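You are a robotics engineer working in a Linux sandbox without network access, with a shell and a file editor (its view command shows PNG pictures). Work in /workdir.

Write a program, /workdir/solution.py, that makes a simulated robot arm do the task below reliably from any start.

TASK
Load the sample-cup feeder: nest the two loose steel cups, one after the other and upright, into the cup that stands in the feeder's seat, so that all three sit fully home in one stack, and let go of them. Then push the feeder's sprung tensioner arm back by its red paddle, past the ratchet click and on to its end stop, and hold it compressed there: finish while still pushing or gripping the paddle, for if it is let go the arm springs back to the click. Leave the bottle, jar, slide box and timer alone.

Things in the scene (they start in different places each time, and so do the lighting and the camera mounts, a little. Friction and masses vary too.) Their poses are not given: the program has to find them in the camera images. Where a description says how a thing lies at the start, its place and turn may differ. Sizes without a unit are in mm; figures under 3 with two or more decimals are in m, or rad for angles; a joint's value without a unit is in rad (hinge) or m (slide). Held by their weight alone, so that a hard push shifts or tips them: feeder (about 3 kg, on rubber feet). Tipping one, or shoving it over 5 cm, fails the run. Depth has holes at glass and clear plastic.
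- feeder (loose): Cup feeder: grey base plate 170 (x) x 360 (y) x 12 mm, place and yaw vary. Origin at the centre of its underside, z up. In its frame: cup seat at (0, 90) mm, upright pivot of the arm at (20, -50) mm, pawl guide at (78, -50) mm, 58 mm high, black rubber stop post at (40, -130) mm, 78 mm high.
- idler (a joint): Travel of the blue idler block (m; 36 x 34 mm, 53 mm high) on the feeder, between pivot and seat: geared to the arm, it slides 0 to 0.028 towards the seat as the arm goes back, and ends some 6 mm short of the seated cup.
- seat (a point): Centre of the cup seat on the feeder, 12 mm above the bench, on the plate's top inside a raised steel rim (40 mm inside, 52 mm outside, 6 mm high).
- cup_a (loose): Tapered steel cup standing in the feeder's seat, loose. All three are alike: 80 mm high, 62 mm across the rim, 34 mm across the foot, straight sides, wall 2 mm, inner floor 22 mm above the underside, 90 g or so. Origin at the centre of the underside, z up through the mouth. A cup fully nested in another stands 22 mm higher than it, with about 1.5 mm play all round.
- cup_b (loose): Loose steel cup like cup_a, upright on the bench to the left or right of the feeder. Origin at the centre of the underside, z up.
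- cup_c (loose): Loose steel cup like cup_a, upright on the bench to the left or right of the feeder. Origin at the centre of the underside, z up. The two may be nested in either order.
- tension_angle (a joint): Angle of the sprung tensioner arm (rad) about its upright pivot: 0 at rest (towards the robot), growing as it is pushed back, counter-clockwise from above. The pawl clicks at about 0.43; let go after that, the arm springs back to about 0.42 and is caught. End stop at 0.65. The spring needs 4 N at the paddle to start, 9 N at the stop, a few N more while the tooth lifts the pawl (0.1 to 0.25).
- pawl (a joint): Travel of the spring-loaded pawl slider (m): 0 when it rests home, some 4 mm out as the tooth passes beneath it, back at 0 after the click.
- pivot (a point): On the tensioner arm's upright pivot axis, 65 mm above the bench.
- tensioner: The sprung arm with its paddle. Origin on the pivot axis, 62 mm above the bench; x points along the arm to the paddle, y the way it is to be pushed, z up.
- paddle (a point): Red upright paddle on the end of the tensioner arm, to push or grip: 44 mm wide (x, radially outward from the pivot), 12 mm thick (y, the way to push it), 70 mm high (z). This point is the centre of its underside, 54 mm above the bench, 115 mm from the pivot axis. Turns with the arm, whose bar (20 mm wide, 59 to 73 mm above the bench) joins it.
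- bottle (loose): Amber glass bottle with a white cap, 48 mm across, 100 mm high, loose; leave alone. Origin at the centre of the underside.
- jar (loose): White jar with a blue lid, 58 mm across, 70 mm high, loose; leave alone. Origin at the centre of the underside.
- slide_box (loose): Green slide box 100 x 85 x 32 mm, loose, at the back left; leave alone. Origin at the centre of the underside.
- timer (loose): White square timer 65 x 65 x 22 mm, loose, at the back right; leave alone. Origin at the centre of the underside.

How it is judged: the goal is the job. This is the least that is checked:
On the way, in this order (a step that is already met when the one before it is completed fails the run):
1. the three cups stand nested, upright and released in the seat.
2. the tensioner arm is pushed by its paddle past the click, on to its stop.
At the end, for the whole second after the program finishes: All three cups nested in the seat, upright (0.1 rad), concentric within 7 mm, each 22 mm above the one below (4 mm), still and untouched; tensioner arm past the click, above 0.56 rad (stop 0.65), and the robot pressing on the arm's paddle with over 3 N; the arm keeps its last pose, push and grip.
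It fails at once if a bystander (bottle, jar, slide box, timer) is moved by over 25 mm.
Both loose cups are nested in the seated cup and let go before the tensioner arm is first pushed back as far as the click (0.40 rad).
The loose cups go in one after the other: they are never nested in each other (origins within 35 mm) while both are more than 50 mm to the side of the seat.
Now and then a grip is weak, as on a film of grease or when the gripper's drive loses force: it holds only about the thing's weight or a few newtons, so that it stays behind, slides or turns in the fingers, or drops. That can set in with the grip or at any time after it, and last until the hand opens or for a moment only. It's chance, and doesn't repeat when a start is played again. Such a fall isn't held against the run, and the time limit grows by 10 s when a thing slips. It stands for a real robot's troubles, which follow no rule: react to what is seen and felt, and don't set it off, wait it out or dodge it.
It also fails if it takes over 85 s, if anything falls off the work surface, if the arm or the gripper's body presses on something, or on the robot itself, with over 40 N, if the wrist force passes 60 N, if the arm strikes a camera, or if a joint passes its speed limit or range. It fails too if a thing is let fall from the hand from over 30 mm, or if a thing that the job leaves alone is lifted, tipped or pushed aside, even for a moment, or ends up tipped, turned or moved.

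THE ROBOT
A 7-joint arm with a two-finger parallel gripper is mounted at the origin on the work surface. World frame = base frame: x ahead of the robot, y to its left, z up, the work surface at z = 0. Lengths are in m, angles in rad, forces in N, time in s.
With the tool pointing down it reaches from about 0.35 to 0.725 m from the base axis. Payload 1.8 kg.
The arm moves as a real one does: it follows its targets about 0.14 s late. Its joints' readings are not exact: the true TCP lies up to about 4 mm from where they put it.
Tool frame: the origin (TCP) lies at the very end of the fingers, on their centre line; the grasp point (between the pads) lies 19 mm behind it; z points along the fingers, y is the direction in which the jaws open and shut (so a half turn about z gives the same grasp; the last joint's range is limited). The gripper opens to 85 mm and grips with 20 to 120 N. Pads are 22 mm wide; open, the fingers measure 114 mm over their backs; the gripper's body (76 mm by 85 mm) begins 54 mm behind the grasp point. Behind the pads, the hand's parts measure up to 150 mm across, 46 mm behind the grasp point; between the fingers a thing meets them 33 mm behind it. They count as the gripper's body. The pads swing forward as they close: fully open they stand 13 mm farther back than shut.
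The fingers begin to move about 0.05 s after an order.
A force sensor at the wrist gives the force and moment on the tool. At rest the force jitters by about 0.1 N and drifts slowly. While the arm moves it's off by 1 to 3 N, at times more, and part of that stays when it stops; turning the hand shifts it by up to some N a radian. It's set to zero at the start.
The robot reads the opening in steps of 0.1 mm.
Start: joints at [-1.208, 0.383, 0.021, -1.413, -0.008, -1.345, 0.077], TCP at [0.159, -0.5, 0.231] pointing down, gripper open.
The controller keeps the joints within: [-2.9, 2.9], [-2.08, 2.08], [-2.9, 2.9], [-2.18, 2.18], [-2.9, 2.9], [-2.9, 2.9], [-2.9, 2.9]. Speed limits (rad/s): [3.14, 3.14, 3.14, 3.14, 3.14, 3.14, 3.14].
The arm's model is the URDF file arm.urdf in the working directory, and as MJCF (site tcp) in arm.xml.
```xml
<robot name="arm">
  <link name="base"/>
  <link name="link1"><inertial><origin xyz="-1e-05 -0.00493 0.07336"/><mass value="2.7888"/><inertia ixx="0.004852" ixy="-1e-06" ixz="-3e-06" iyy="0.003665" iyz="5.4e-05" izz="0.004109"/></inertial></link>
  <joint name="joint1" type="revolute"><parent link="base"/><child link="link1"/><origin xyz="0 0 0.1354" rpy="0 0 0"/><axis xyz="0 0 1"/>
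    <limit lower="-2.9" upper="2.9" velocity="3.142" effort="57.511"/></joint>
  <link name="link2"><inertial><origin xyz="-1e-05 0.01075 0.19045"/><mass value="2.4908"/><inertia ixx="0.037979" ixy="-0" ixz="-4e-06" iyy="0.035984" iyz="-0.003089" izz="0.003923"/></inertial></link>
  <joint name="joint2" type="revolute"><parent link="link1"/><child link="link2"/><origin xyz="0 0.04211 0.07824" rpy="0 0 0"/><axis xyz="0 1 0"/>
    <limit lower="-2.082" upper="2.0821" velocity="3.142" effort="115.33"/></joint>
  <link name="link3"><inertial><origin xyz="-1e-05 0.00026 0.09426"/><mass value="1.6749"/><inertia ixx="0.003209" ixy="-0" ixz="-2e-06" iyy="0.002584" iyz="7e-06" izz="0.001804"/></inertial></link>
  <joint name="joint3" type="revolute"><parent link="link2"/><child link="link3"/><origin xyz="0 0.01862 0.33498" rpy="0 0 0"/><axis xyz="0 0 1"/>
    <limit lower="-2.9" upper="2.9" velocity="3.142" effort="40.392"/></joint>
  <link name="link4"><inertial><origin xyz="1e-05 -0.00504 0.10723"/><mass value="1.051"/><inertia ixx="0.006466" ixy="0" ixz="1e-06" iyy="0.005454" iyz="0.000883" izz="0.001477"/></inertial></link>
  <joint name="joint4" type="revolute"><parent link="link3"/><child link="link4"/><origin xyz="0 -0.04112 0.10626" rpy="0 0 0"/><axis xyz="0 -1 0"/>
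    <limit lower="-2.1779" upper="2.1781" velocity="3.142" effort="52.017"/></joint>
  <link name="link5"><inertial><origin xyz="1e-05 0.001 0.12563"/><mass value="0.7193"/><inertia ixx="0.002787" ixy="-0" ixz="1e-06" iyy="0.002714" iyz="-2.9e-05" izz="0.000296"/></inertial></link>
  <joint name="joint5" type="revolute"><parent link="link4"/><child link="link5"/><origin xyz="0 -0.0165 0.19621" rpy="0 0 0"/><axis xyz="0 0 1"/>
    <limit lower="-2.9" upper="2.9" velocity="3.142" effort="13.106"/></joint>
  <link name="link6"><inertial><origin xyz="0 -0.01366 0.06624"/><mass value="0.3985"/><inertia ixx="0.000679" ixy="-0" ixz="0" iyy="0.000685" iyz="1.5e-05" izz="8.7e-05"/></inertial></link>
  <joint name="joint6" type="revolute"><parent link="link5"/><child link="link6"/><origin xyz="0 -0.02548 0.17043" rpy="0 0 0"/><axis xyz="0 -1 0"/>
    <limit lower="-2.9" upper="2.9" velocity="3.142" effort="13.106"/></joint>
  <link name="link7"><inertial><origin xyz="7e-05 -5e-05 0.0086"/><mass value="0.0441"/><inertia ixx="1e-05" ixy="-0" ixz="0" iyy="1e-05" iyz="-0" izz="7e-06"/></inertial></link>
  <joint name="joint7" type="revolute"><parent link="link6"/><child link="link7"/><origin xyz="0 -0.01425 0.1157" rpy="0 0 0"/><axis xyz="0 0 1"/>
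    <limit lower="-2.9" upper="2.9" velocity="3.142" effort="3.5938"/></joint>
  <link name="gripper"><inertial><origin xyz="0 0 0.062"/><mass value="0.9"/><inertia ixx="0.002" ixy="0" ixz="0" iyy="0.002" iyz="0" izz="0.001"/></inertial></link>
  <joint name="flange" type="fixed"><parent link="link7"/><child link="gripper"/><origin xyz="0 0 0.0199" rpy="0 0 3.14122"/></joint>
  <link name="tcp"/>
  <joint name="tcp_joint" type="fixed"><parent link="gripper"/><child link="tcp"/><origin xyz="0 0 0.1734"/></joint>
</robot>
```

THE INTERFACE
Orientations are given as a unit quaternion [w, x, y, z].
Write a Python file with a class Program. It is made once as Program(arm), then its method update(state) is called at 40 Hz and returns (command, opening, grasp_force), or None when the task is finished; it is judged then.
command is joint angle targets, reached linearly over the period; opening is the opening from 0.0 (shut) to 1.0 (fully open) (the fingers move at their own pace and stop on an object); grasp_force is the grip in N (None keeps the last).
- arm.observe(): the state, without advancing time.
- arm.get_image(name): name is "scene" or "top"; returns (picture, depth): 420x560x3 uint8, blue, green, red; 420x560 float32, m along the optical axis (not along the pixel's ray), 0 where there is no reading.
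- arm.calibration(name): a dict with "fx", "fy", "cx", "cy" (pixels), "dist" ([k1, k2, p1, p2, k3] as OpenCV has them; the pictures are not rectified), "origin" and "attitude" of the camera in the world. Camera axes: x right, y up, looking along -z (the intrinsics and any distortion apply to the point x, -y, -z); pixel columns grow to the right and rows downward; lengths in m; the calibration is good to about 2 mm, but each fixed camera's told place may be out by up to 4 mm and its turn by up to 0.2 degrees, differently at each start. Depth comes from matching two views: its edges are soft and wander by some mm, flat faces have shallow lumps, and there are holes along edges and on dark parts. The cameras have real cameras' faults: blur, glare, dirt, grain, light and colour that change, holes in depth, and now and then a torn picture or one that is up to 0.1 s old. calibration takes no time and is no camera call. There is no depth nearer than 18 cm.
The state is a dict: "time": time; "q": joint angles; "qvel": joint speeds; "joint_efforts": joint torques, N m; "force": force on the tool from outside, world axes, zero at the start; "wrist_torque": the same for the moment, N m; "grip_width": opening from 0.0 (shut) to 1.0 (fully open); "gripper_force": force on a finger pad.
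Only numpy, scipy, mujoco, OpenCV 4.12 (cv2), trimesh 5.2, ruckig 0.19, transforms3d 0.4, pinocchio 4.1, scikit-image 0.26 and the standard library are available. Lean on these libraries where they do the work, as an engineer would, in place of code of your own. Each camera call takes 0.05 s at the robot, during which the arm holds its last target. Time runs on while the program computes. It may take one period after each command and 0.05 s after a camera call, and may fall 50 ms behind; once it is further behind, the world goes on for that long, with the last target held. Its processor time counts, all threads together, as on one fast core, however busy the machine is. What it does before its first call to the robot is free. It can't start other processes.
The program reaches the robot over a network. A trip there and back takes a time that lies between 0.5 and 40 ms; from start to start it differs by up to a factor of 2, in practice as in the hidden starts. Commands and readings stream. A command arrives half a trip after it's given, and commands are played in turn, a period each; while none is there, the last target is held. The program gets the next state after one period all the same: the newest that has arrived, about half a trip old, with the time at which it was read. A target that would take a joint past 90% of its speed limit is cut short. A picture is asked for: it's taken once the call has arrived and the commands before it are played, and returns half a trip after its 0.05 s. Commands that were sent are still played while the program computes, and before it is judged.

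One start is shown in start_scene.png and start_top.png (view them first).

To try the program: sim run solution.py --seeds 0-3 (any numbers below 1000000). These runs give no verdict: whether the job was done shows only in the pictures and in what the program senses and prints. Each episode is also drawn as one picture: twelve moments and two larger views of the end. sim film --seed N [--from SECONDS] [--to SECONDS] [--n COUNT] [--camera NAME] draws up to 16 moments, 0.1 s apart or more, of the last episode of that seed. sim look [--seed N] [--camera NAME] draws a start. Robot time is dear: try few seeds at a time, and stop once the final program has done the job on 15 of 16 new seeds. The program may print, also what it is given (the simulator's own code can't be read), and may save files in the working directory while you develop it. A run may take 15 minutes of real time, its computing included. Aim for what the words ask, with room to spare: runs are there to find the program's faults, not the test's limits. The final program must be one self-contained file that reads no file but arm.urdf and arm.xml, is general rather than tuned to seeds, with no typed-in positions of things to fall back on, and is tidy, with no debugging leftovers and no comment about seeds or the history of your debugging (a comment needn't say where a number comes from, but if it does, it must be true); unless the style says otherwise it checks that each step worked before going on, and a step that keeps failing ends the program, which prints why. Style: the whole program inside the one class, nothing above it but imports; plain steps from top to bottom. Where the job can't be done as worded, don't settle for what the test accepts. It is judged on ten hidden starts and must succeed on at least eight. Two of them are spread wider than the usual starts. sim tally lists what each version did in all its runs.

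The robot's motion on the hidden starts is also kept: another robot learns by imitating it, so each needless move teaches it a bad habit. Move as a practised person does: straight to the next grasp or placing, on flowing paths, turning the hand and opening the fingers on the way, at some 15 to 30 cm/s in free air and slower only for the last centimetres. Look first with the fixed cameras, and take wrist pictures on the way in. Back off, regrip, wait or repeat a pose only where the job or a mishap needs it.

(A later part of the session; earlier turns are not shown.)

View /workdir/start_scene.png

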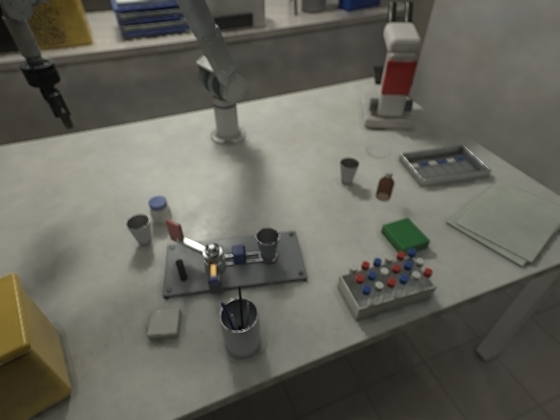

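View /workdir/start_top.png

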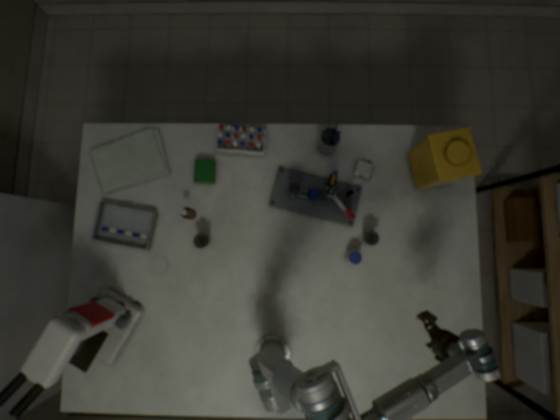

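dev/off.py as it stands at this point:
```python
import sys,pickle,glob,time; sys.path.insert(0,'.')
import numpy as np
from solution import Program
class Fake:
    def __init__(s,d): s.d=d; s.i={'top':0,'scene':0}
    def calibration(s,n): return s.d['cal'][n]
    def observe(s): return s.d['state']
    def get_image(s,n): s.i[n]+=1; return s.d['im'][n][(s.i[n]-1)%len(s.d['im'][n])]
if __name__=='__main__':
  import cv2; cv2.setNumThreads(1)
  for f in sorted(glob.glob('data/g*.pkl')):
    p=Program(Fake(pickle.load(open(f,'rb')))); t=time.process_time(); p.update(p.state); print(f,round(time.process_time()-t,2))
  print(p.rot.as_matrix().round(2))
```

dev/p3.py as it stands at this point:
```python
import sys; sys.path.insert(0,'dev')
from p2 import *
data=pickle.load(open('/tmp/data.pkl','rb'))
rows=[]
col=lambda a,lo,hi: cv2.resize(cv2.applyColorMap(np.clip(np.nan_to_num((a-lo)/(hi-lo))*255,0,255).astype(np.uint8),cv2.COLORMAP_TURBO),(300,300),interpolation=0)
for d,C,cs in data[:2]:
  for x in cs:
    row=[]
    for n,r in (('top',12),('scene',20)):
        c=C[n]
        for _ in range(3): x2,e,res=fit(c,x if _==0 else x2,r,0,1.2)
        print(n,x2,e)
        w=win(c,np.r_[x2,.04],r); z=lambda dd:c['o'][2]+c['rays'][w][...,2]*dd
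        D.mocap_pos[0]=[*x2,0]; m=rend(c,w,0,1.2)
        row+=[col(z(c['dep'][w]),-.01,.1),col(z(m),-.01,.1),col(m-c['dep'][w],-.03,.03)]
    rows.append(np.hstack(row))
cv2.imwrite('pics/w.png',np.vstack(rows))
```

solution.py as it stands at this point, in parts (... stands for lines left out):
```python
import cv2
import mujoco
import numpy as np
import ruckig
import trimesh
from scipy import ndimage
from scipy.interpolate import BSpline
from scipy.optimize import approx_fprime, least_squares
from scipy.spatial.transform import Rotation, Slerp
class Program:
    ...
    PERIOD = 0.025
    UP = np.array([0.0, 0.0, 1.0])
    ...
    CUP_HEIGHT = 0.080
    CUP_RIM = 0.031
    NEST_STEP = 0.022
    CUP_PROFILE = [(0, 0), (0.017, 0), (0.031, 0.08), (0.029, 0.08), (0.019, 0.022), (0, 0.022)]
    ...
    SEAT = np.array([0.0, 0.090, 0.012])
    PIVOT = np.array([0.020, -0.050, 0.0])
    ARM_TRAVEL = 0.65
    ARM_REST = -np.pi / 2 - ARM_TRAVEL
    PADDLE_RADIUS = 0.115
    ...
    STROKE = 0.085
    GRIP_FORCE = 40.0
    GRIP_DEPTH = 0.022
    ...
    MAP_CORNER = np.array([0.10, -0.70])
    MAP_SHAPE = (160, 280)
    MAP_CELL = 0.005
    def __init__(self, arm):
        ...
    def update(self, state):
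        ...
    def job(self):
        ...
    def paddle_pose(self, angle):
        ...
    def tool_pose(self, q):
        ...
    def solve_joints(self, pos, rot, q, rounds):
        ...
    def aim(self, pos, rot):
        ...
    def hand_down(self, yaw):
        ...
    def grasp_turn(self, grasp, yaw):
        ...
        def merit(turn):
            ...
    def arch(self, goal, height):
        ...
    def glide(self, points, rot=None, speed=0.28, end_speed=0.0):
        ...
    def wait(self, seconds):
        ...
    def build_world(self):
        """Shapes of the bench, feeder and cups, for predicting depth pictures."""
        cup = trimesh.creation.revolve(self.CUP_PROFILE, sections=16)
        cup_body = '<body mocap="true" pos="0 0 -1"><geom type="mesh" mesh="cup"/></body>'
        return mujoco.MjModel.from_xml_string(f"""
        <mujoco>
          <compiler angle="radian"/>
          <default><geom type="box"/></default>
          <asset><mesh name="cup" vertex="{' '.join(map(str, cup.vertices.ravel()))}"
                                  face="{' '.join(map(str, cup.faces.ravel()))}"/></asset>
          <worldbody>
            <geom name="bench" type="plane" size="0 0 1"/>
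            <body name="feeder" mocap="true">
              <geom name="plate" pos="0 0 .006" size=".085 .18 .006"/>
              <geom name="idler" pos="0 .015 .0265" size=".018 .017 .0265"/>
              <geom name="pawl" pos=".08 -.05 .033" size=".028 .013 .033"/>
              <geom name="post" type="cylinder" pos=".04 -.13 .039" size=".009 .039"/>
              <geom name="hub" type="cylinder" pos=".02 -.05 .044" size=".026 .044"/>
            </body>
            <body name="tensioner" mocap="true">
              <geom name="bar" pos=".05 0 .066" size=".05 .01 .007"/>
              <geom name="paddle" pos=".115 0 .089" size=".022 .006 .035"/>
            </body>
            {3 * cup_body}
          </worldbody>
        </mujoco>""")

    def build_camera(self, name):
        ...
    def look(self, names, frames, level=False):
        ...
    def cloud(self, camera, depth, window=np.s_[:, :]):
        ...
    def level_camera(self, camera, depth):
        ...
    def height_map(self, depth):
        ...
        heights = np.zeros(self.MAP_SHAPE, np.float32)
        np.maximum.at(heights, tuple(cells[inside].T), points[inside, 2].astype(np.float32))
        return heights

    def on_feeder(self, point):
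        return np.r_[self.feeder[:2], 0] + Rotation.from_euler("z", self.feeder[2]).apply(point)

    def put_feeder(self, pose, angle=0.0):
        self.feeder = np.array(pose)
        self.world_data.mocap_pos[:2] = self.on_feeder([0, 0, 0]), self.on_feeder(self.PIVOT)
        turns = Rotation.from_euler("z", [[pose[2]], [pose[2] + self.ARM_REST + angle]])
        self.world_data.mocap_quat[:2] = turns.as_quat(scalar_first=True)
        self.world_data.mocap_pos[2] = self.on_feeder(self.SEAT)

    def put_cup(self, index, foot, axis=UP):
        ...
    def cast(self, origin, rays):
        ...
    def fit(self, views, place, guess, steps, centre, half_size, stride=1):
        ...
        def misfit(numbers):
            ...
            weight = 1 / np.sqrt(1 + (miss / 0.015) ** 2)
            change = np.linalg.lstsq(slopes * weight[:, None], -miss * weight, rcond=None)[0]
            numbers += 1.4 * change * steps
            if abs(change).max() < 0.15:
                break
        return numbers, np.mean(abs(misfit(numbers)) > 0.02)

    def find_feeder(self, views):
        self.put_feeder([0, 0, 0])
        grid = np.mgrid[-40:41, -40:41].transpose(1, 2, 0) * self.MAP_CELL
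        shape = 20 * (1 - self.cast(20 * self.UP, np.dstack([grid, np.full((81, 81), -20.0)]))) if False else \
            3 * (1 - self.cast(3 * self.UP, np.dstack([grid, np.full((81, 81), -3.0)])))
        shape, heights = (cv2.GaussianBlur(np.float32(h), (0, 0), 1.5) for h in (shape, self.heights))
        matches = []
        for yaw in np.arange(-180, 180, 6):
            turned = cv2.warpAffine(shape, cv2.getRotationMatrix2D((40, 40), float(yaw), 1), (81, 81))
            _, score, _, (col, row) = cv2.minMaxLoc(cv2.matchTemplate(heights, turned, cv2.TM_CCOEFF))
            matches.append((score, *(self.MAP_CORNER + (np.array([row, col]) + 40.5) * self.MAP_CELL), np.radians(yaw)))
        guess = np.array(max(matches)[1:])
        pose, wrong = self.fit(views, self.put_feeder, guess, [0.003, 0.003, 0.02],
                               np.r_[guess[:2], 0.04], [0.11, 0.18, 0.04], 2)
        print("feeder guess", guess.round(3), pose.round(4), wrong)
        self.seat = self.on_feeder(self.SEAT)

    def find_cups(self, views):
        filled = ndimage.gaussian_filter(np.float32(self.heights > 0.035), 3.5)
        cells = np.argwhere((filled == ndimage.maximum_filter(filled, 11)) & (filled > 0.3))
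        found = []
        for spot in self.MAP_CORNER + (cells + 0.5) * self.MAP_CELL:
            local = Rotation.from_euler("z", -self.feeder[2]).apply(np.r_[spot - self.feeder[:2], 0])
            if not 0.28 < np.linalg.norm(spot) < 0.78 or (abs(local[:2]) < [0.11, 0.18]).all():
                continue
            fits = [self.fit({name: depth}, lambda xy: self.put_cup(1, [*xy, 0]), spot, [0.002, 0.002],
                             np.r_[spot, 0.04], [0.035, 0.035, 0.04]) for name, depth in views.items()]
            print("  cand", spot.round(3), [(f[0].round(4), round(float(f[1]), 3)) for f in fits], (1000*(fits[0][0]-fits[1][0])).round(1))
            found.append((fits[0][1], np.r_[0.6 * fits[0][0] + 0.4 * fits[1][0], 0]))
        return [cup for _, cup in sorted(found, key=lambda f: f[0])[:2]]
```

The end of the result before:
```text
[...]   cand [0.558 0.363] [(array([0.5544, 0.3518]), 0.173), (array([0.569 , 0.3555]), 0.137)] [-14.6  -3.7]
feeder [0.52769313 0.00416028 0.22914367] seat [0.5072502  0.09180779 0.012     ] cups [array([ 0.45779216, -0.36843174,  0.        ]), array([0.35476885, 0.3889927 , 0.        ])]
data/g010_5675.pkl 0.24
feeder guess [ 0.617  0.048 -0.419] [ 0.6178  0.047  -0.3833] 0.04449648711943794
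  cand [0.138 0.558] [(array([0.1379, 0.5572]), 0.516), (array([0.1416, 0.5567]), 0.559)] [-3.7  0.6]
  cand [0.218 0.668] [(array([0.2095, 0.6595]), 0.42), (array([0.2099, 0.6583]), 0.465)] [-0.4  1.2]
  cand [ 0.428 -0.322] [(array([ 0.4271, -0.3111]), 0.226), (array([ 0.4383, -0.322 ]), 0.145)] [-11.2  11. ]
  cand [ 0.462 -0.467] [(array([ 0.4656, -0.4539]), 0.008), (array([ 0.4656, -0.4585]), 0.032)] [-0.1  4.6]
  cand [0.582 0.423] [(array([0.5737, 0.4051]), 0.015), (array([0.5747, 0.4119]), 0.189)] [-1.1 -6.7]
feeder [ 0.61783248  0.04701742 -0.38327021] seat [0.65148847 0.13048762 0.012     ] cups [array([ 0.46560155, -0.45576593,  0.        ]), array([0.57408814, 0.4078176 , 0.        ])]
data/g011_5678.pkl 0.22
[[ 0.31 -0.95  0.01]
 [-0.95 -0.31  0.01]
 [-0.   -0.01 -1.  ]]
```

```bash
cd /workdir; python - <<'E'
import re
s=open('solution.py').read()
s=s.replace('''            </body>
            <body name="tensioner" mocap="true">
              <geom name="bar" pos=".05 0 .066" size=".05 .01 .007"/>
              <geom name="paddle" pos=".115 0 .089" size=".022 .006 .035"/>
            </body>''','''              <frame pos=".02 -.05 0" euler="0 0 {self.ARM_REST}">
                <geom name="bar" pos=".05 0 .066" size=".05 .01 .007"/>
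                <geom name="paddle" pos=".115 0 .089" size=".022 .006 .035"/>
              </frame>
            </body>''')
a=s.index('    def put_feeder'); b=s.index('    def find_feeder')
s=s[:a]+'''    def put_feeder(self, pose):
        self.feeder = np.array(pose)
        self.world_data.mocap_pos[:2] = self.on_feeder([0, 0, 0]), self.on_feeder(self.SEAT)
        self.world_data.mocap_quat[0] = Rotation.from_euler("z", pose[2]).as_quat(scalar_first=True)

    def put_cup(self, index, foot, axis=UP):
        self.world_data.mocap_pos[1 + index] = foot
        mujoco.mju_quatZ2Vec(self.world_data.mocap_quat[1 + index], axis)

    def cast(self, origin, rays):
        """Where the rays meet the model, in ray lengths, and which of its movable things they meet."""
        count = rays.size // 3
        hit, reach = np.zeros(count, np.int32), np.zeros(count)
        mujoco.mj_kinematics(self.world, self.world_data)
        mujoco.mj_multiRay(self.world, self.world_data, origin, rays.ravel(), None, True, -1,
                           hit, reach, None, count, 10.0)
        thing = self.world.body_mocapid[self.world.geom_bodyid[hit]]
        return reach.reshape(rays.shape[:-1]), thing.reshape(rays.shape[:-1])

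    def fit(self, views, thing, place, guess, steps, centre, half_size, stride=1):
        """Adjust the numbers given to place() until the thing's predicted depth matches the views.

        Only the picture of the given box is used. Returns the numbers and the share of the
        thing's pixels that still disagree.
        """
        corners = centre + half_size * (2 * np.array(list(np.ndindex(2, 2, 2))) - 1)
        patches = []
        for name, depth in views.items():
            camera = self.cameras[name]
            local = (corners - camera["origin"]) @ camera["axes"]
            pixels = cv2.projectPoints(local, np.zeros(3), np.zeros(3), camera["matrix"], camera["dist"])[0]
            low = np.clip(pixels.min(axis=(0, 1)), 0, [550, 410]).astype(int)
            high = np.maximum(pixels.max(axis=(0, 1)), low + 8).astype(int)
            window = np.s_[low[1]:high[1] + 1:stride, low[0]:high[0] + 1:stride]
            patches.append((camera["origin"], camera["rays"][window] @ camera["axes"].T, depth[window]))

        def compare(numbers):
            place(numbers)
            parts = []
            for origin, rays, seen in patches:
                reach, hit = self.cast(origin, rays)
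                reach, cover = (cv2.GaussianBlur(p, (0, 0), 1.3 / stride) for p in (reach, 1.0 * (hit == thing)))
                parts.append(np.array([reach - seen, cover])[:, np.isfinite(seen)])
            return np.hstack(parts)

        numbers = np.array(guess, float)
        for _ in range(8):
            miss, cover = compare(numbers)
            slopes = np.array([compare(numbers + nudge)[0] - miss for nudge in np.diag(steps)]).T
            weight = (cover > 0.02) / np.sqrt(1 + (miss / 0.015) ** 2)
            change = np.linalg.lstsq(slopes * weight[:, None], -miss * weight, rcond=None)[0]
            numbers += 1.4 * change * steps
            if abs(change).max() < 0.1:
                break
        miss, cover = compare(numbers)
        inner = miss[cover > 0.9]
        return numbers, np.mean(abs(inner) > 0.015) if len(inner) > 40 else 1.0

'''+s[b:]
a=s.index('        shape = 20 *'); b=s.index('        shape, heights =')
s=s[:a]+"        shape = 3 * (1 - self.cast(3 * self.UP, np.dstack([grid, np.full((81, 81), -3.0)]))[0])\n"+s[b:]
s=s.replace("self.fit(views, self.put_feeder","self.fit(views, 0, self.put_feeder").replace("self.fit({name: depth}, lambda","self.fit({name: depth}, 2, lambda").replace("[0.035, 0.035, 0.04]","[0.045, 0.045, 0.04]")
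open('solution.py','w').write(s)
E
export OMP_NUM_THREADS=1 OPENBLAS_NUM_THREADS=1; python dev/off.py | grep -v "cand .0.[12]" | cut -c1-140 | grep -v "^feeder \["
cat > dev/tail.py <<'E'


import pickle as _pk, os as _os, time as _tm
_Base = Program
class _Arm:
    def __init__(s, arm, log): s.a=arm; s.log=log
    def calibration(s,n): c=s.a.calibration(n); s.log['cal'][n]=c; return c
    def observe(s): return s.a.observe()
    def get_image(s,n):
        r=s.a.get_image(n); s.log['im'].append((n,len(s.log['st']),r)); return r
class Program(_Base):
    def __init__(s, arm):
        s.log={'cal':{},'im':[],'st':[],'cmd':[]}
        super().__init__(_Arm(arm,s.log))
    def update(s, st):
        s.log['st'].append(st)
        try: r=super().update(st)
        except Exception:
            s.dump(); raise
        s.log['cmd'].append((s.q.copy(),s.pos.copy(),s.rot.as_quat(),s.opening))
        if r is None: s.dump()
        return r
    def dump(s):
        name='/workdir/logs/%d_%d.pkl'%(_tm.time()%1e6,_os.getpid()); print('LOG',name)
        _pk.dump(s.log,open(name,'wb'))
E
mkdir -p logs; cat > dev/run.sh <<'E'
#!/bin/bash
cd /workdir; cat solution.py $2 dev/tail.py > dev/logged.py; sim run dev/logged.py --seeds $1
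E
chmod +x dev/run.sh
```

```text
feeder guess [ 0.608 -0.127  0.105] [ 0.6091 -0.1255  0.0728] 0.054105363075462744
  cand [0.388 0.378] [(array([0.3937, 0.3513]), 0.0), (array([0.3922, 0.3532]), 0.008)] [ 1.5 -1.9]
  cand [ 0.418 -0.352] [(array([ 0.4207, -0.3437]), 0.752), (array([ 0.4325, -0.3545]), 0.532)] [-11.8  10.8]
  cand [0.538 0.388] [(array([0.5364, 0.3646]), 0.0), (array([0.5365, 0.3663]), 0.003)] [-0.1 -1.6]
data/g000_952.pkl 0.58
feeder guess [ 0.548  0.068 -0.419] [ 0.5433  0.0669 -0.3805] 0.07848518111964874
  cand [ 0.448 -0.507] [(array([ 0.4455, -0.4835]), 0.056), (array([ 0.4366, -0.485 ]), 0.0)] [8.9 1.5]
  cand [0.488 0.348] [(array([0.4905, 0.3228]), 0.0), (array([0.4866, 0.3231]), 0.007)] [ 3.9 -0.3]
  cand [ 0.562 -0.382] [(array([ 0.5617, -0.3744]), 0.672), (array([ 0.5723, -0.3808]), 0.522)] [-10.6   6.4]
data/g001_950.pkl 0.63
feeder guess [ 0.438 -0.132 -0.314] [ 0.4375 -0.1324 -0.3151] 0.04417670682730924
  cand [0.392 0.368] [(array([0.3934, 0.3577]), 0.711), (array([0.4034, 0.3566]), 0.444)] [-10.    1.1]
  cand [ 0.478 -0.487] [(array([ 0.4789, -0.4682]), 0.0), (array([ 0.4798, -0.462 ]), 0.049)] [-0.9 -6.2]
  cand [0.532 0.312] [(array([0.5214, 0.2938]), 0.0), (array([0.5235, 0.2934]), 0.016)] [-2.1  0.4]
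data/g002_948.pkl 0.38
feeder guess [0.558 0.118 0.314] [0.5589 0.1129 0.3564] 0.07515085024684585
  cand [0.402 0.332] [(array([0.4056, 0.3213]), 0.674), (array([0.4217, 0.3164]), 0.396)] [-16.1   4.8]
  cand [0.483 0.448] [(array([0.4804, 0.4296]), 0.0), (array([0.4848, 0.4256]), 0.021)] [-4.3  4. ]
  cand [ 0.658 -0.307] [(array([ 0.6416, -0.2964]), 0.0), (array([ 0.6462, -0.3017]), 0.002)] [-4.5  5.3]
data/g003_949.pkl 0.49
feeder guess [ 0.622 -0.047 -0.209] [ 0.6228 -0.0471 -0.2169] 0.06105457909343201
  cand [ 0.448 -0.372] [(array([ 0.4472, -0.3601]), 0.72), (array([ 0.4585, -0.364 ]), 0.472)] [-11.3   4. ]
  cand [0.452 0.468] [(array([0.4509, 0.4494]), 0.076), (array([0.4508, 0.4527]), 0.0)] [ 0.  -3.3]
  cand [ 0.528 -0.467] [(array([ 0.5197, -0.448 ]), 0.007), (array([ 0.5182, -0.4447]), 0.0)] [ 1.5 -3.3]
data/g004_3359.pkl 0.55
feeder guess [ 0.588  0.038 -0.209] [ 0.5869  0.038  -0.1882] 0.05680041688379364
  cand [ 0.488 -0.402] [(array([ 0.4803, -0.3834]), 0.0), (array([ 0.4835, -0.3843]), 0.007)] [-3.2  1. ]
  cand [0.513 0.438] [(array([0.51  , 0.4173]), 0.0), (array([0.5062, 0.4243]), 0.175)] [ 3.8 -6.9]
  cand [ 0.578 -0.362] [(array([ 0.5751, -0.353 ]), 0.73), (array([ 0.5899, -0.3636]), 0.511)] [-14.8  10.6]
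data/g005_3358.pkl 0.66
feeder guess [ 0.632  0.078 -0.105] [ 0.6346  0.0767 -0.1022] 0.059470264867566215
  cand [0.373 0.423] [(array([0.3823, 0.4047]), 0.0), (array([0.3814, 0.4032]), 0.0)] [0.9 1.6]
  cand [0.538 0.342] [(array([0.5411, 0.3248]), 0.0), (array([0.5434, 0.3223]), 0.049)] [-2.3  2.5]
  cand [ 0.588 -0.297] [(array([ 0.5835, -0.2873]), 0.775), (array([ 0.5986, -0.2986]), 0.454)] [-15.1  11.3]
data/g006_3357.pkl 0.56
feeder guess [ 0.528  0.118 -0.314] [ 0.5271  0.1171 -0.3135] 0.12384259259259259
  cand [ 0.412 -0.297] [(array([ 0.4141, -0.2755]), 0.0), (array([ 0.416 , -0.2778]), 0.051)] [-1.9  2.3]
  cand [0.438 0.383] [(array([0.4362, 0.3721]), 0.644), (array([0.4444, 0.3776]), 0.424)] [-8.1 -5.5]
  cand [ 0.522 -0.392] [(array([ 0.5159, -0.3721]), 0.0), (array([ 0.5132, -0.3735]), 0.0)] [2.7 1.4]
data/g007_3353.pkl 0.49
feeder guess [ 0.588 -0.052 -0.314] [ 0.5868 -0.0456 -0.2864] 0.06806806806806807
  cand [ 0.353 -0.297] [(array([ 0.3577, -0.2763]), 0.0), (array([ 0.354 , -0.2715]), 0.026)] [ 3.7 -4.8]
  cand [0.538 0.428] [(array([0.5321, 0.4101]), 0.08), (array([0.5266, 0.4165]), 0.01)] [ 5.4 -6.4]
  cand [ 0.572 -0.327] [(array([ 0.5712, -0.3165]), 0.708), (array([ 0.589 , -0.3193]), 0.519)] [-17.9   2.7]
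data/g008_5680.pkl 0.58
feeder guess [ 0.658 -0.067  0.209] [ 0.6527 -0.067   0.2268] 0.10997328584149599
  cand [ 0.342 -0.297] [(array([ 0.3484, -0.2777]), 0.0), (array([ 0.3426, -0.2798]), 0.04)] [5.7 2.1]
  cand [0.578 0.388] [(array([0.5759, 0.3759]), 0.654), (array([0.5821, 0.3754]), 0.45)] [-6.1  0.5]
  cand [ 0.592 -0.327] [(array([ 0.5773, -0.312 ]), 0.026), (array([ 0.5696, -0.3182]), 0.036)] [7.7 6.2]
data/g009_5676.pkl 0.6
feeder guess [0.528 0.003 0.209] [0.5279 0.0042 0.2267] 0.06750136091453457
  cand [0.348 0.408] [(array([0.354 , 0.3885]), 0.0), (array([0.3551, 0.3902]), 0.058)] [-1.  -1.7]
  cand [ 0.458 -0.392] [(array([ 0.4567, -0.3693]), 0.0), (array([ 0.4594, -0.3661]), 0.0)] [-2.7 -3.2]
  cand [0.558 0.363] [(array([0.5547, 0.3517]), 0.669), (array([0.5693, 0.3554]), 0.458)] [-14.7  -3.7]
data/g010_5675.pkl 0.59
feeder guess [ 0.617  0.048 -0.419] [ 0.6181  0.0469 -0.3842] 0.0399002493765586
  cand [ 0.428 -0.322] [(array([ 0.4282, -0.3116]), 0.805), (array([ 0.4401, -0.3213]), 0.464)] [-11.9   9.7]
  cand [ 0.462 -0.467] [(array([ 0.4665, -0.4535]), 0.0), (array([ 0.4659, -0.4584]), 0.01)] [0.6 4.9]
  cand [0.582 0.423] [(array([0.5737, 0.406 ]), 0.0), (array([0.5721, 0.4082]), 0.014)] [ 1.6 -2.2]
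data/g011_5678.pkl 0.53
[[ 0.31 -0.95  0.01]
 [-0.95 -0.31  0.01]
 [-0.   -0.01 -1.  ]]
```

```bash
cd /workdir; dev/run.sh 0-1 | grep -v cand; ls pics
```

```text
seed 0: ran (29.26 s, 0.32 s of it while the program computed)
  peaks (forces smoothed over 0.04 s; joint_speed as a share of its limit): {'wrist_N': 16.6, 'joint_speed': 0.35}
  printed:
    feeder guess [ 0.548  0.068 -0.419] [ 0.5434  0.0662 -0.384 ] 0.07650273224043716
    feeder [ 0.54341341  0.06618254 -0.38401374] seat [0.57713145 0.1496277  0.012     ] cups [array([0.48900998, 0.32388767, 0.        ]), array([ 0.44227261, -0.48450091,  0.        ])]
    grip 3.3667 58.93466042154567
    touch 8.9167 [-0.00014009  0.0003901   0.00159465] [-0.24835685  0.557956    3.42814265]
    grip 12.1417 58.93466042154567
    touch 16.025 [ 5.89926508e-04 -8.92276258e-05  1.77179636e-03] [-0.06303797  0.59079798  3.96751809]
    stop 26.6167 0.7104999999999929 [-13.01861275   2.06110868   8.78837061]
    LOG /workdir/logs/220876_8195.pkl
seed 1: ran (30.37 s, 0.22 s of it while the program computed)
  peaks (forces smoothed over 0.04 s; joint_speed as a share of its limit): {'wrist_N': 14.59, 'joint_speed': 0.28}
  printed:
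    feeder guess [0.558 0.118 0.314] [0.5595 0.1131 0.3537] 0.07780821917808219
    feeder [0.55953004 0.11310255 0.35367946] seat [0.52835837 0.19753197 0.012     ] cups [array([0.4827424 , 0.42784481, 0.        ]), array([ 0.64398657, -0.29870003,  0.        ])]
    grip 4.05 58.15234192037471
    touch 9.1667 [-0.00028132  0.00111195  0.00124759] [-0.30549803 -0.17296265  3.91939503]
    grip 12.5417 58.15234192037471
    touch 16.6083 [ 0.00024984 -0.00045952  0.00124541] [ 0.05741122 -0.29947523  3.65971587]
    stop 27.65 0.735999999999992 [-13.32308832   0.02609097   5.30742356]
    LOG /workdir/logs/220873_8196.pkl
seed 0 drawn, picture: /workdir/pics/film_14_0.png
seed 1 drawn, picture: /workdir/pics/film_14_1.png
2 run
f.png
film_14_0.png
film_14_1.png
n.png
o.png
v0.png
v1.png
v2.png
v3.png
w.png
```

View /workdir/pics/film_14_0.png

```bash
cd /workdir; python -c "import matplotlib; print(matplotlib.__version__)"; cat > dev/plot.py <<'E'
import sys,pickle; sys.path.insert(0,'.')
import numpy as np, mujoco, cv2
M=mujoco.MjModel.from_xml_path('arm.xml'); D=mujoco.MjData(M)
def fk(q): D.qpos[:]=q; mujoco.mj_kinematics(M,D); return D.site('tcp').xpos.copy()
def load(f):
    L=pickle.load(open(f,'rb')); n=len(L['cmd']); S=L['st'][:n]
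    g=lambda k:np.array([s[k] for s in S])
    return L,dict(t=g('time'),F=g('force'),T=g('wrist_torque'),w=g('grip_width')*85,gf=g('gripper_force'),p=np.array([fk(q) for q in g('q')]),c=np.array([c[1] for c in L['cmd']]),q=g('q'),qc=np.array([c[0] for c in L['cmd']]))
def panel(t,Y,name,W=1800,H=220):
    Y=np.atleast_2d(Y.T).T; im=np.full((H,W,3),255,np.uint8); lo,hi=Y.min(),Y.max()+1e-9
    X=lambda t_:(60+(t_-t[0])/(t[-1]-t[0])*(W-70)); Z=lambda y:H-15-(y-lo)/(hi-lo)*(H-30)
    st=1 if t[-1]-t[0]>8 else .25
    for s in np.arange(np.ceil(t[0]),t[-1],st): cv2.line(im,(int(X(s)),0),(int(X(s)),H),(225,225,225)); cv2.putText(im,'%g'%s,(int(X(s)),H-2),0,.4,(0,0,0))
    for y in np.linspace(lo,hi,6): cv2.line(im,(60,int(Z(y))),(W,int(Z(y))),(225,225,225)); cv2.putText(im,'%.3g'%y,(0,int(Z(y))),0,.4,(0,0,0))
    for y,c in zip(Y.T,[(0,0,255),(0,160,0),(255,0,0),(0,0,0),(200,0,200),(0,160,200),(160,160,0)]): cv2.polylines(im,[np.c_[X(t),Z(y)].astype(np.int32)],False,c,1,cv2.LINE_AA)
    cv2.putText(im,name,(70,14),0,.55,(0,0,0)); return im
if __name__=='__main__':
    L,d=load(sys.argv[1]); k=np.ones(len(d['t']),bool)
    if len(sys.argv)>2: k=(d['t']>float(sys.argv[2]))&(d['t']<float(sys.argv[3]))
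    d={a:b[k] for a,b in d.items()}; t=d['t']
    v=np.r_[0,np.linalg.norm(np.diff(d['p'],axis=0),axis=1)/np.maximum(np.diff(t),.01)]
    cv2.imwrite('pics/p.png',np.vstack([panel(t,d['p'][:,2],'z'),panel(t,v,'speed'),panel(t,np.clip((d['p']-d['c'])*1000,-5,5),'err mm'),panel(t,d['F'],'F'),panel(t,d['T'],'T'),panel(t,np.c_[d['w'],d['gf']],'width,gf')]))
E
python dev/plot.py logs/220876_8195.pkl
```

View /workdir/pics/p.png

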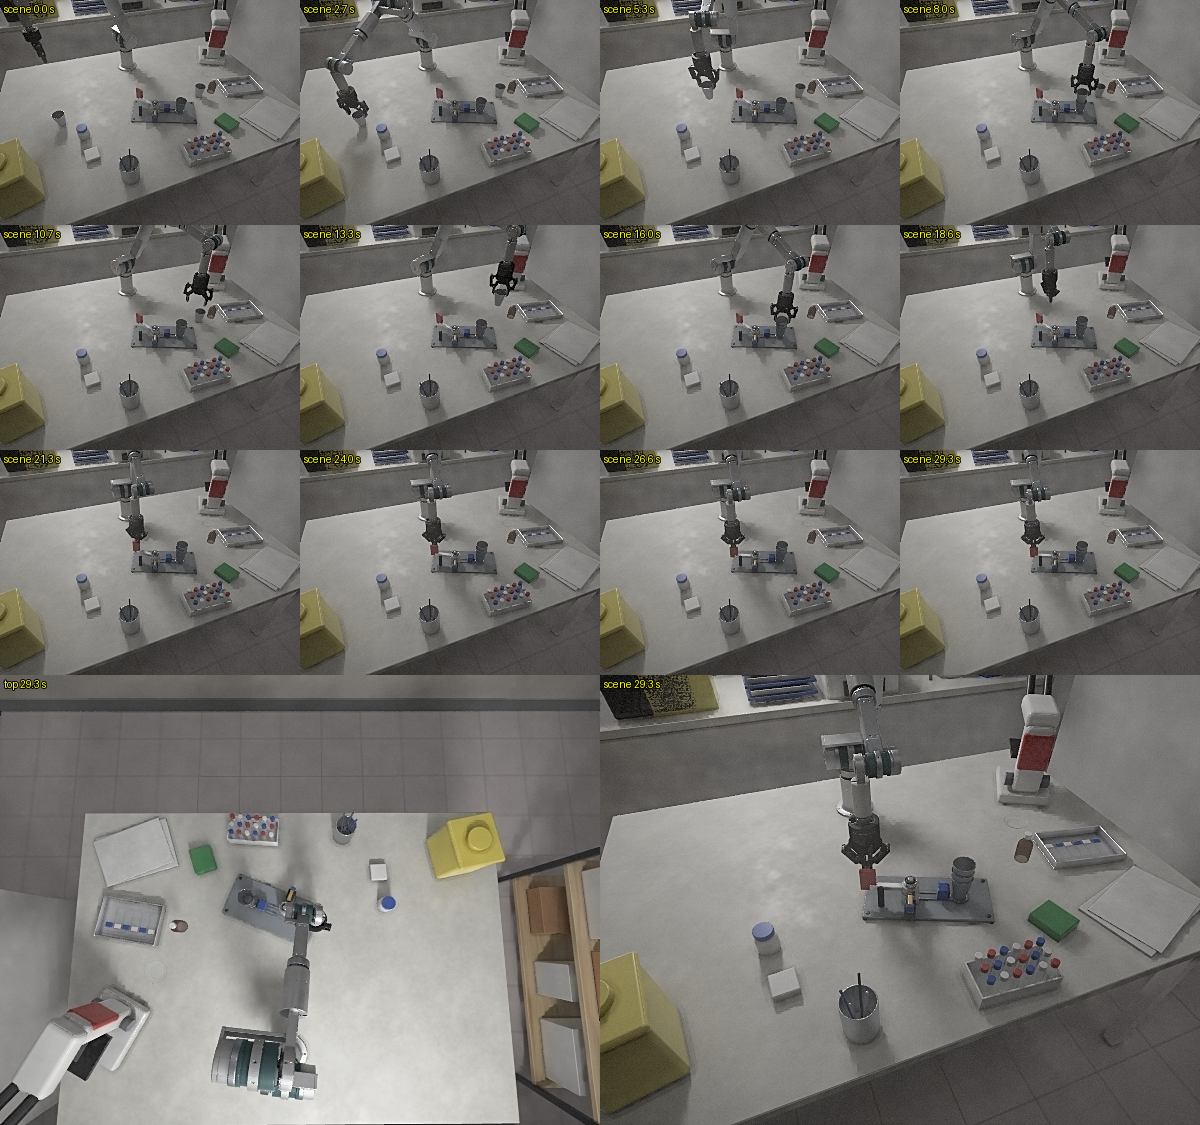

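```text
Traceback (most recent call last):
  File "<string>", line 1, in <module>
    import matplotlib; print(matplotlib.__version__)
    ^^^^^^^^^^^^^^^^^
ModuleNotFoundError: No module named 'matplotlib'
```

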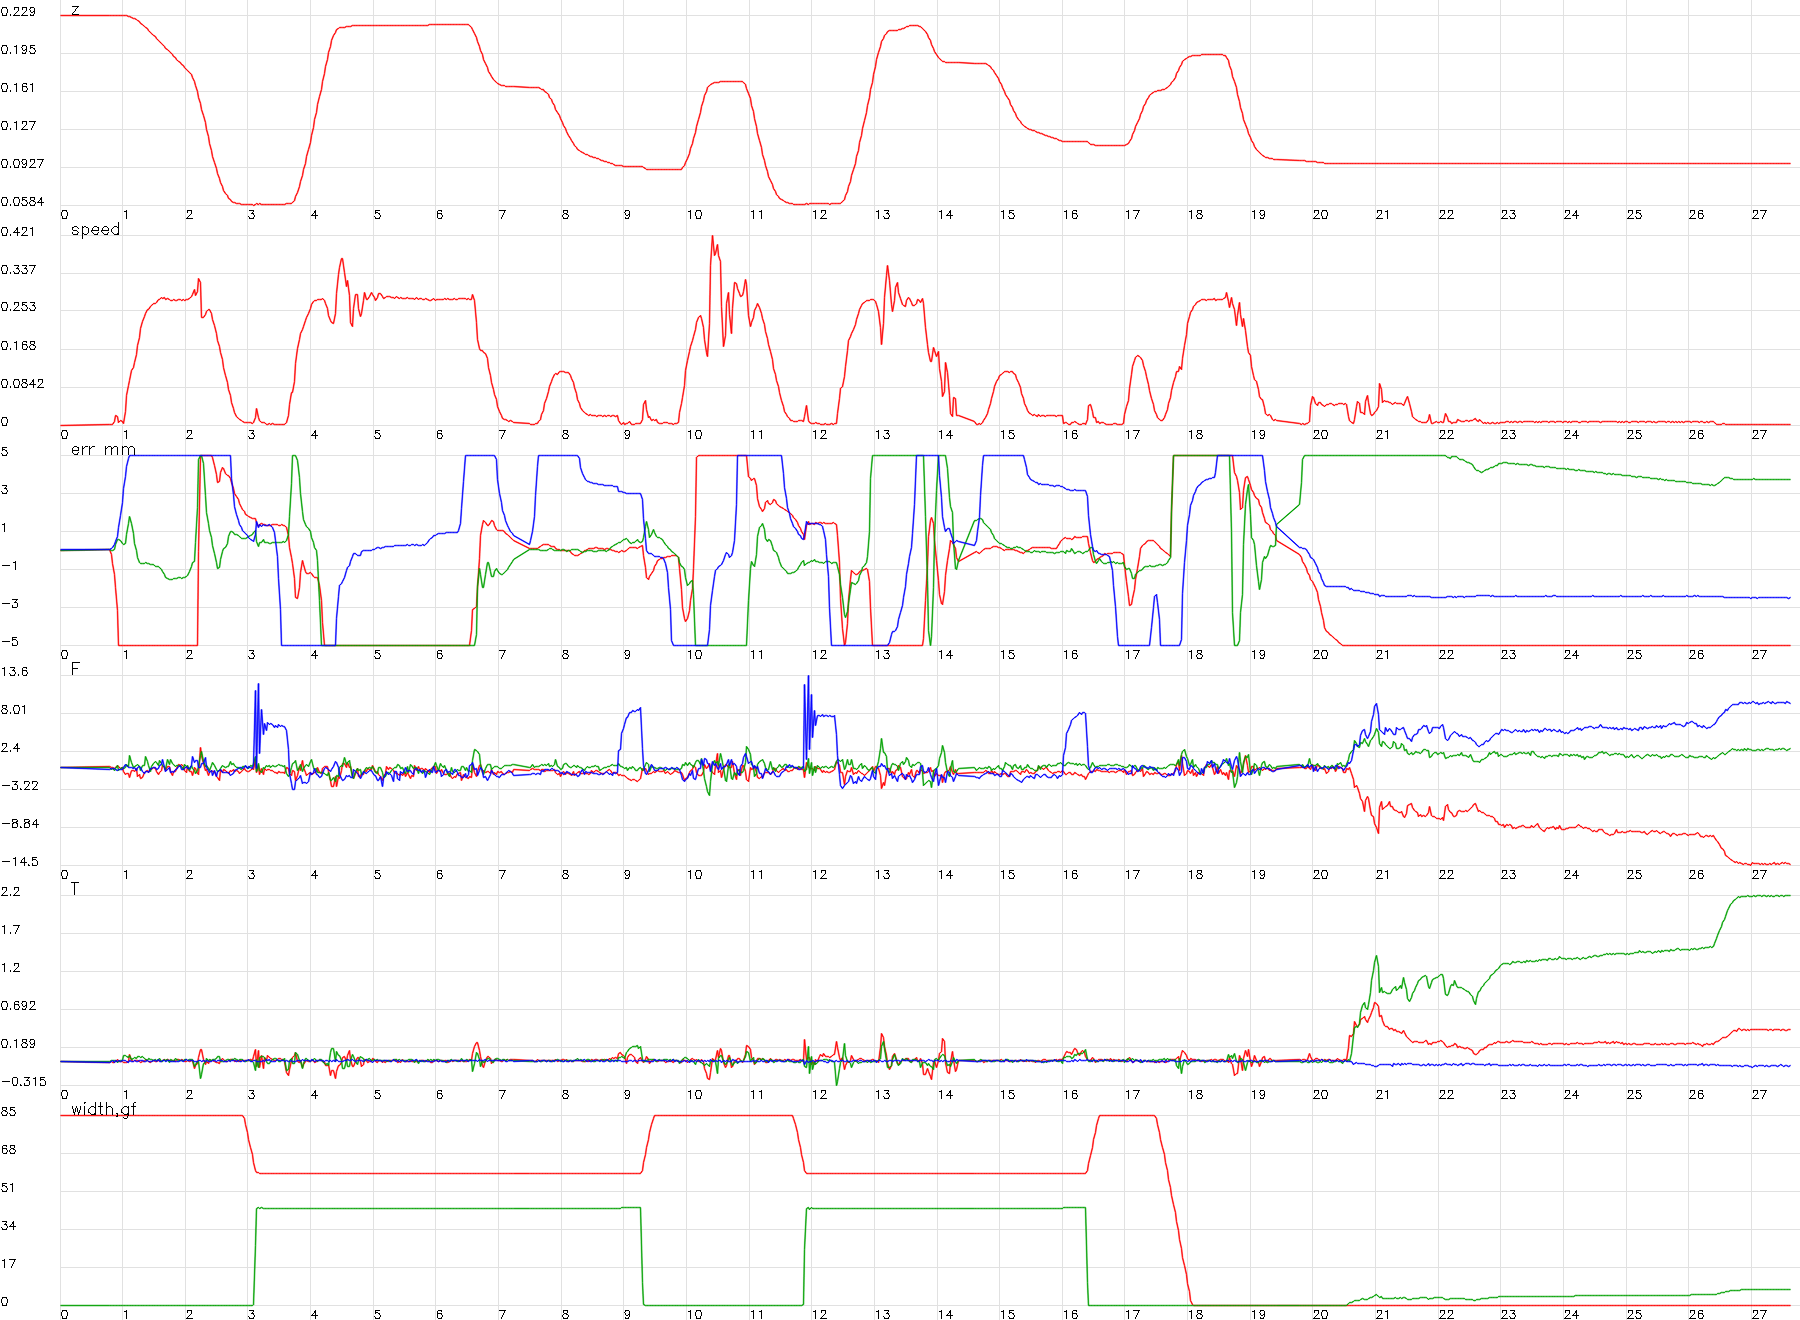

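```bash
cd /workdir; cat > dev/hov.py <<'E'
import sys; sys.path.insert(0,'dev'); sys.path.insert(0,'.')
from plot import *
from off import Fake, Program
import io,contextlib,itertools
col=lambda a,lo,hi,s=5: cv2.resize(cv2.applyColorMap(np.clip(np.nan_to_num((a-lo)/(hi-lo))*255,0,255).astype(np.uint8),cv2.COLORMAP_TURBO),None,fx=s,fy=s,interpolation=0)
def replay(f):
    L,d=load(f)
    G=[(k,[x[2] for x in g]) for k,g in itertools.groupby(L['im'],key=lambda x:x[:2])]
    p=Program(Fake({'cal':L['cal'],'state':L['st'][0],'im':{k[0]:g for k,g in G[:2]}}))
    with contextlib.redirect_stdout(io.StringIO()): p.update(p.state)
    return L,d,G,p
def view(p,n,g):
    p.arm.d['im'][n]=g; return p.look((n,),len(g))
def px(p,n,pt):
    c=p.cameras[n]; return cv2.projectPoints(((pt-c['origin'])@c['axes'])[None],np.zeros(3),np.zeros(3),c['matrix'],c['dist'])[0][0,0].astype(int)
if __name__=='__main__':
  rows=[]
  for f in sys.argv[1:]:
    L,d,G,p=replay(f); row=[]
    for (n,i),g in G[2:]:
        if n!='scene': continue
        v=view(p,n,g); tcp=d['p'][min(i,len(d['p']))-1]
        u,w=px(p,n,tcp-[0,0,.02]); W=np.s_[w-45:w+45,u-25:u+25]
        row+=[cv2.resize(np.mean([x[0] for x in g],0).astype(np.uint8)[W],None,fx=5,fy=5,interpolation=cv2.INTER_CUBIC),col(p.cloud(p.cameras[n],v[n],W)[...,2],0,.22)]
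    rows.append(np.hstack(row[:8]))
  cv2.imwrite('pics/w.png',np.vstack(rows))
E
python dev/hov.py logs/220876_8195.pkl logs/220873_8196.pkl; sim film --seed 0 --from 20 --to 28 --n 4 --camera scene
```

View /workdir/pics/w.png

```text
picture: /workdir/pics/part_0_0.png
```

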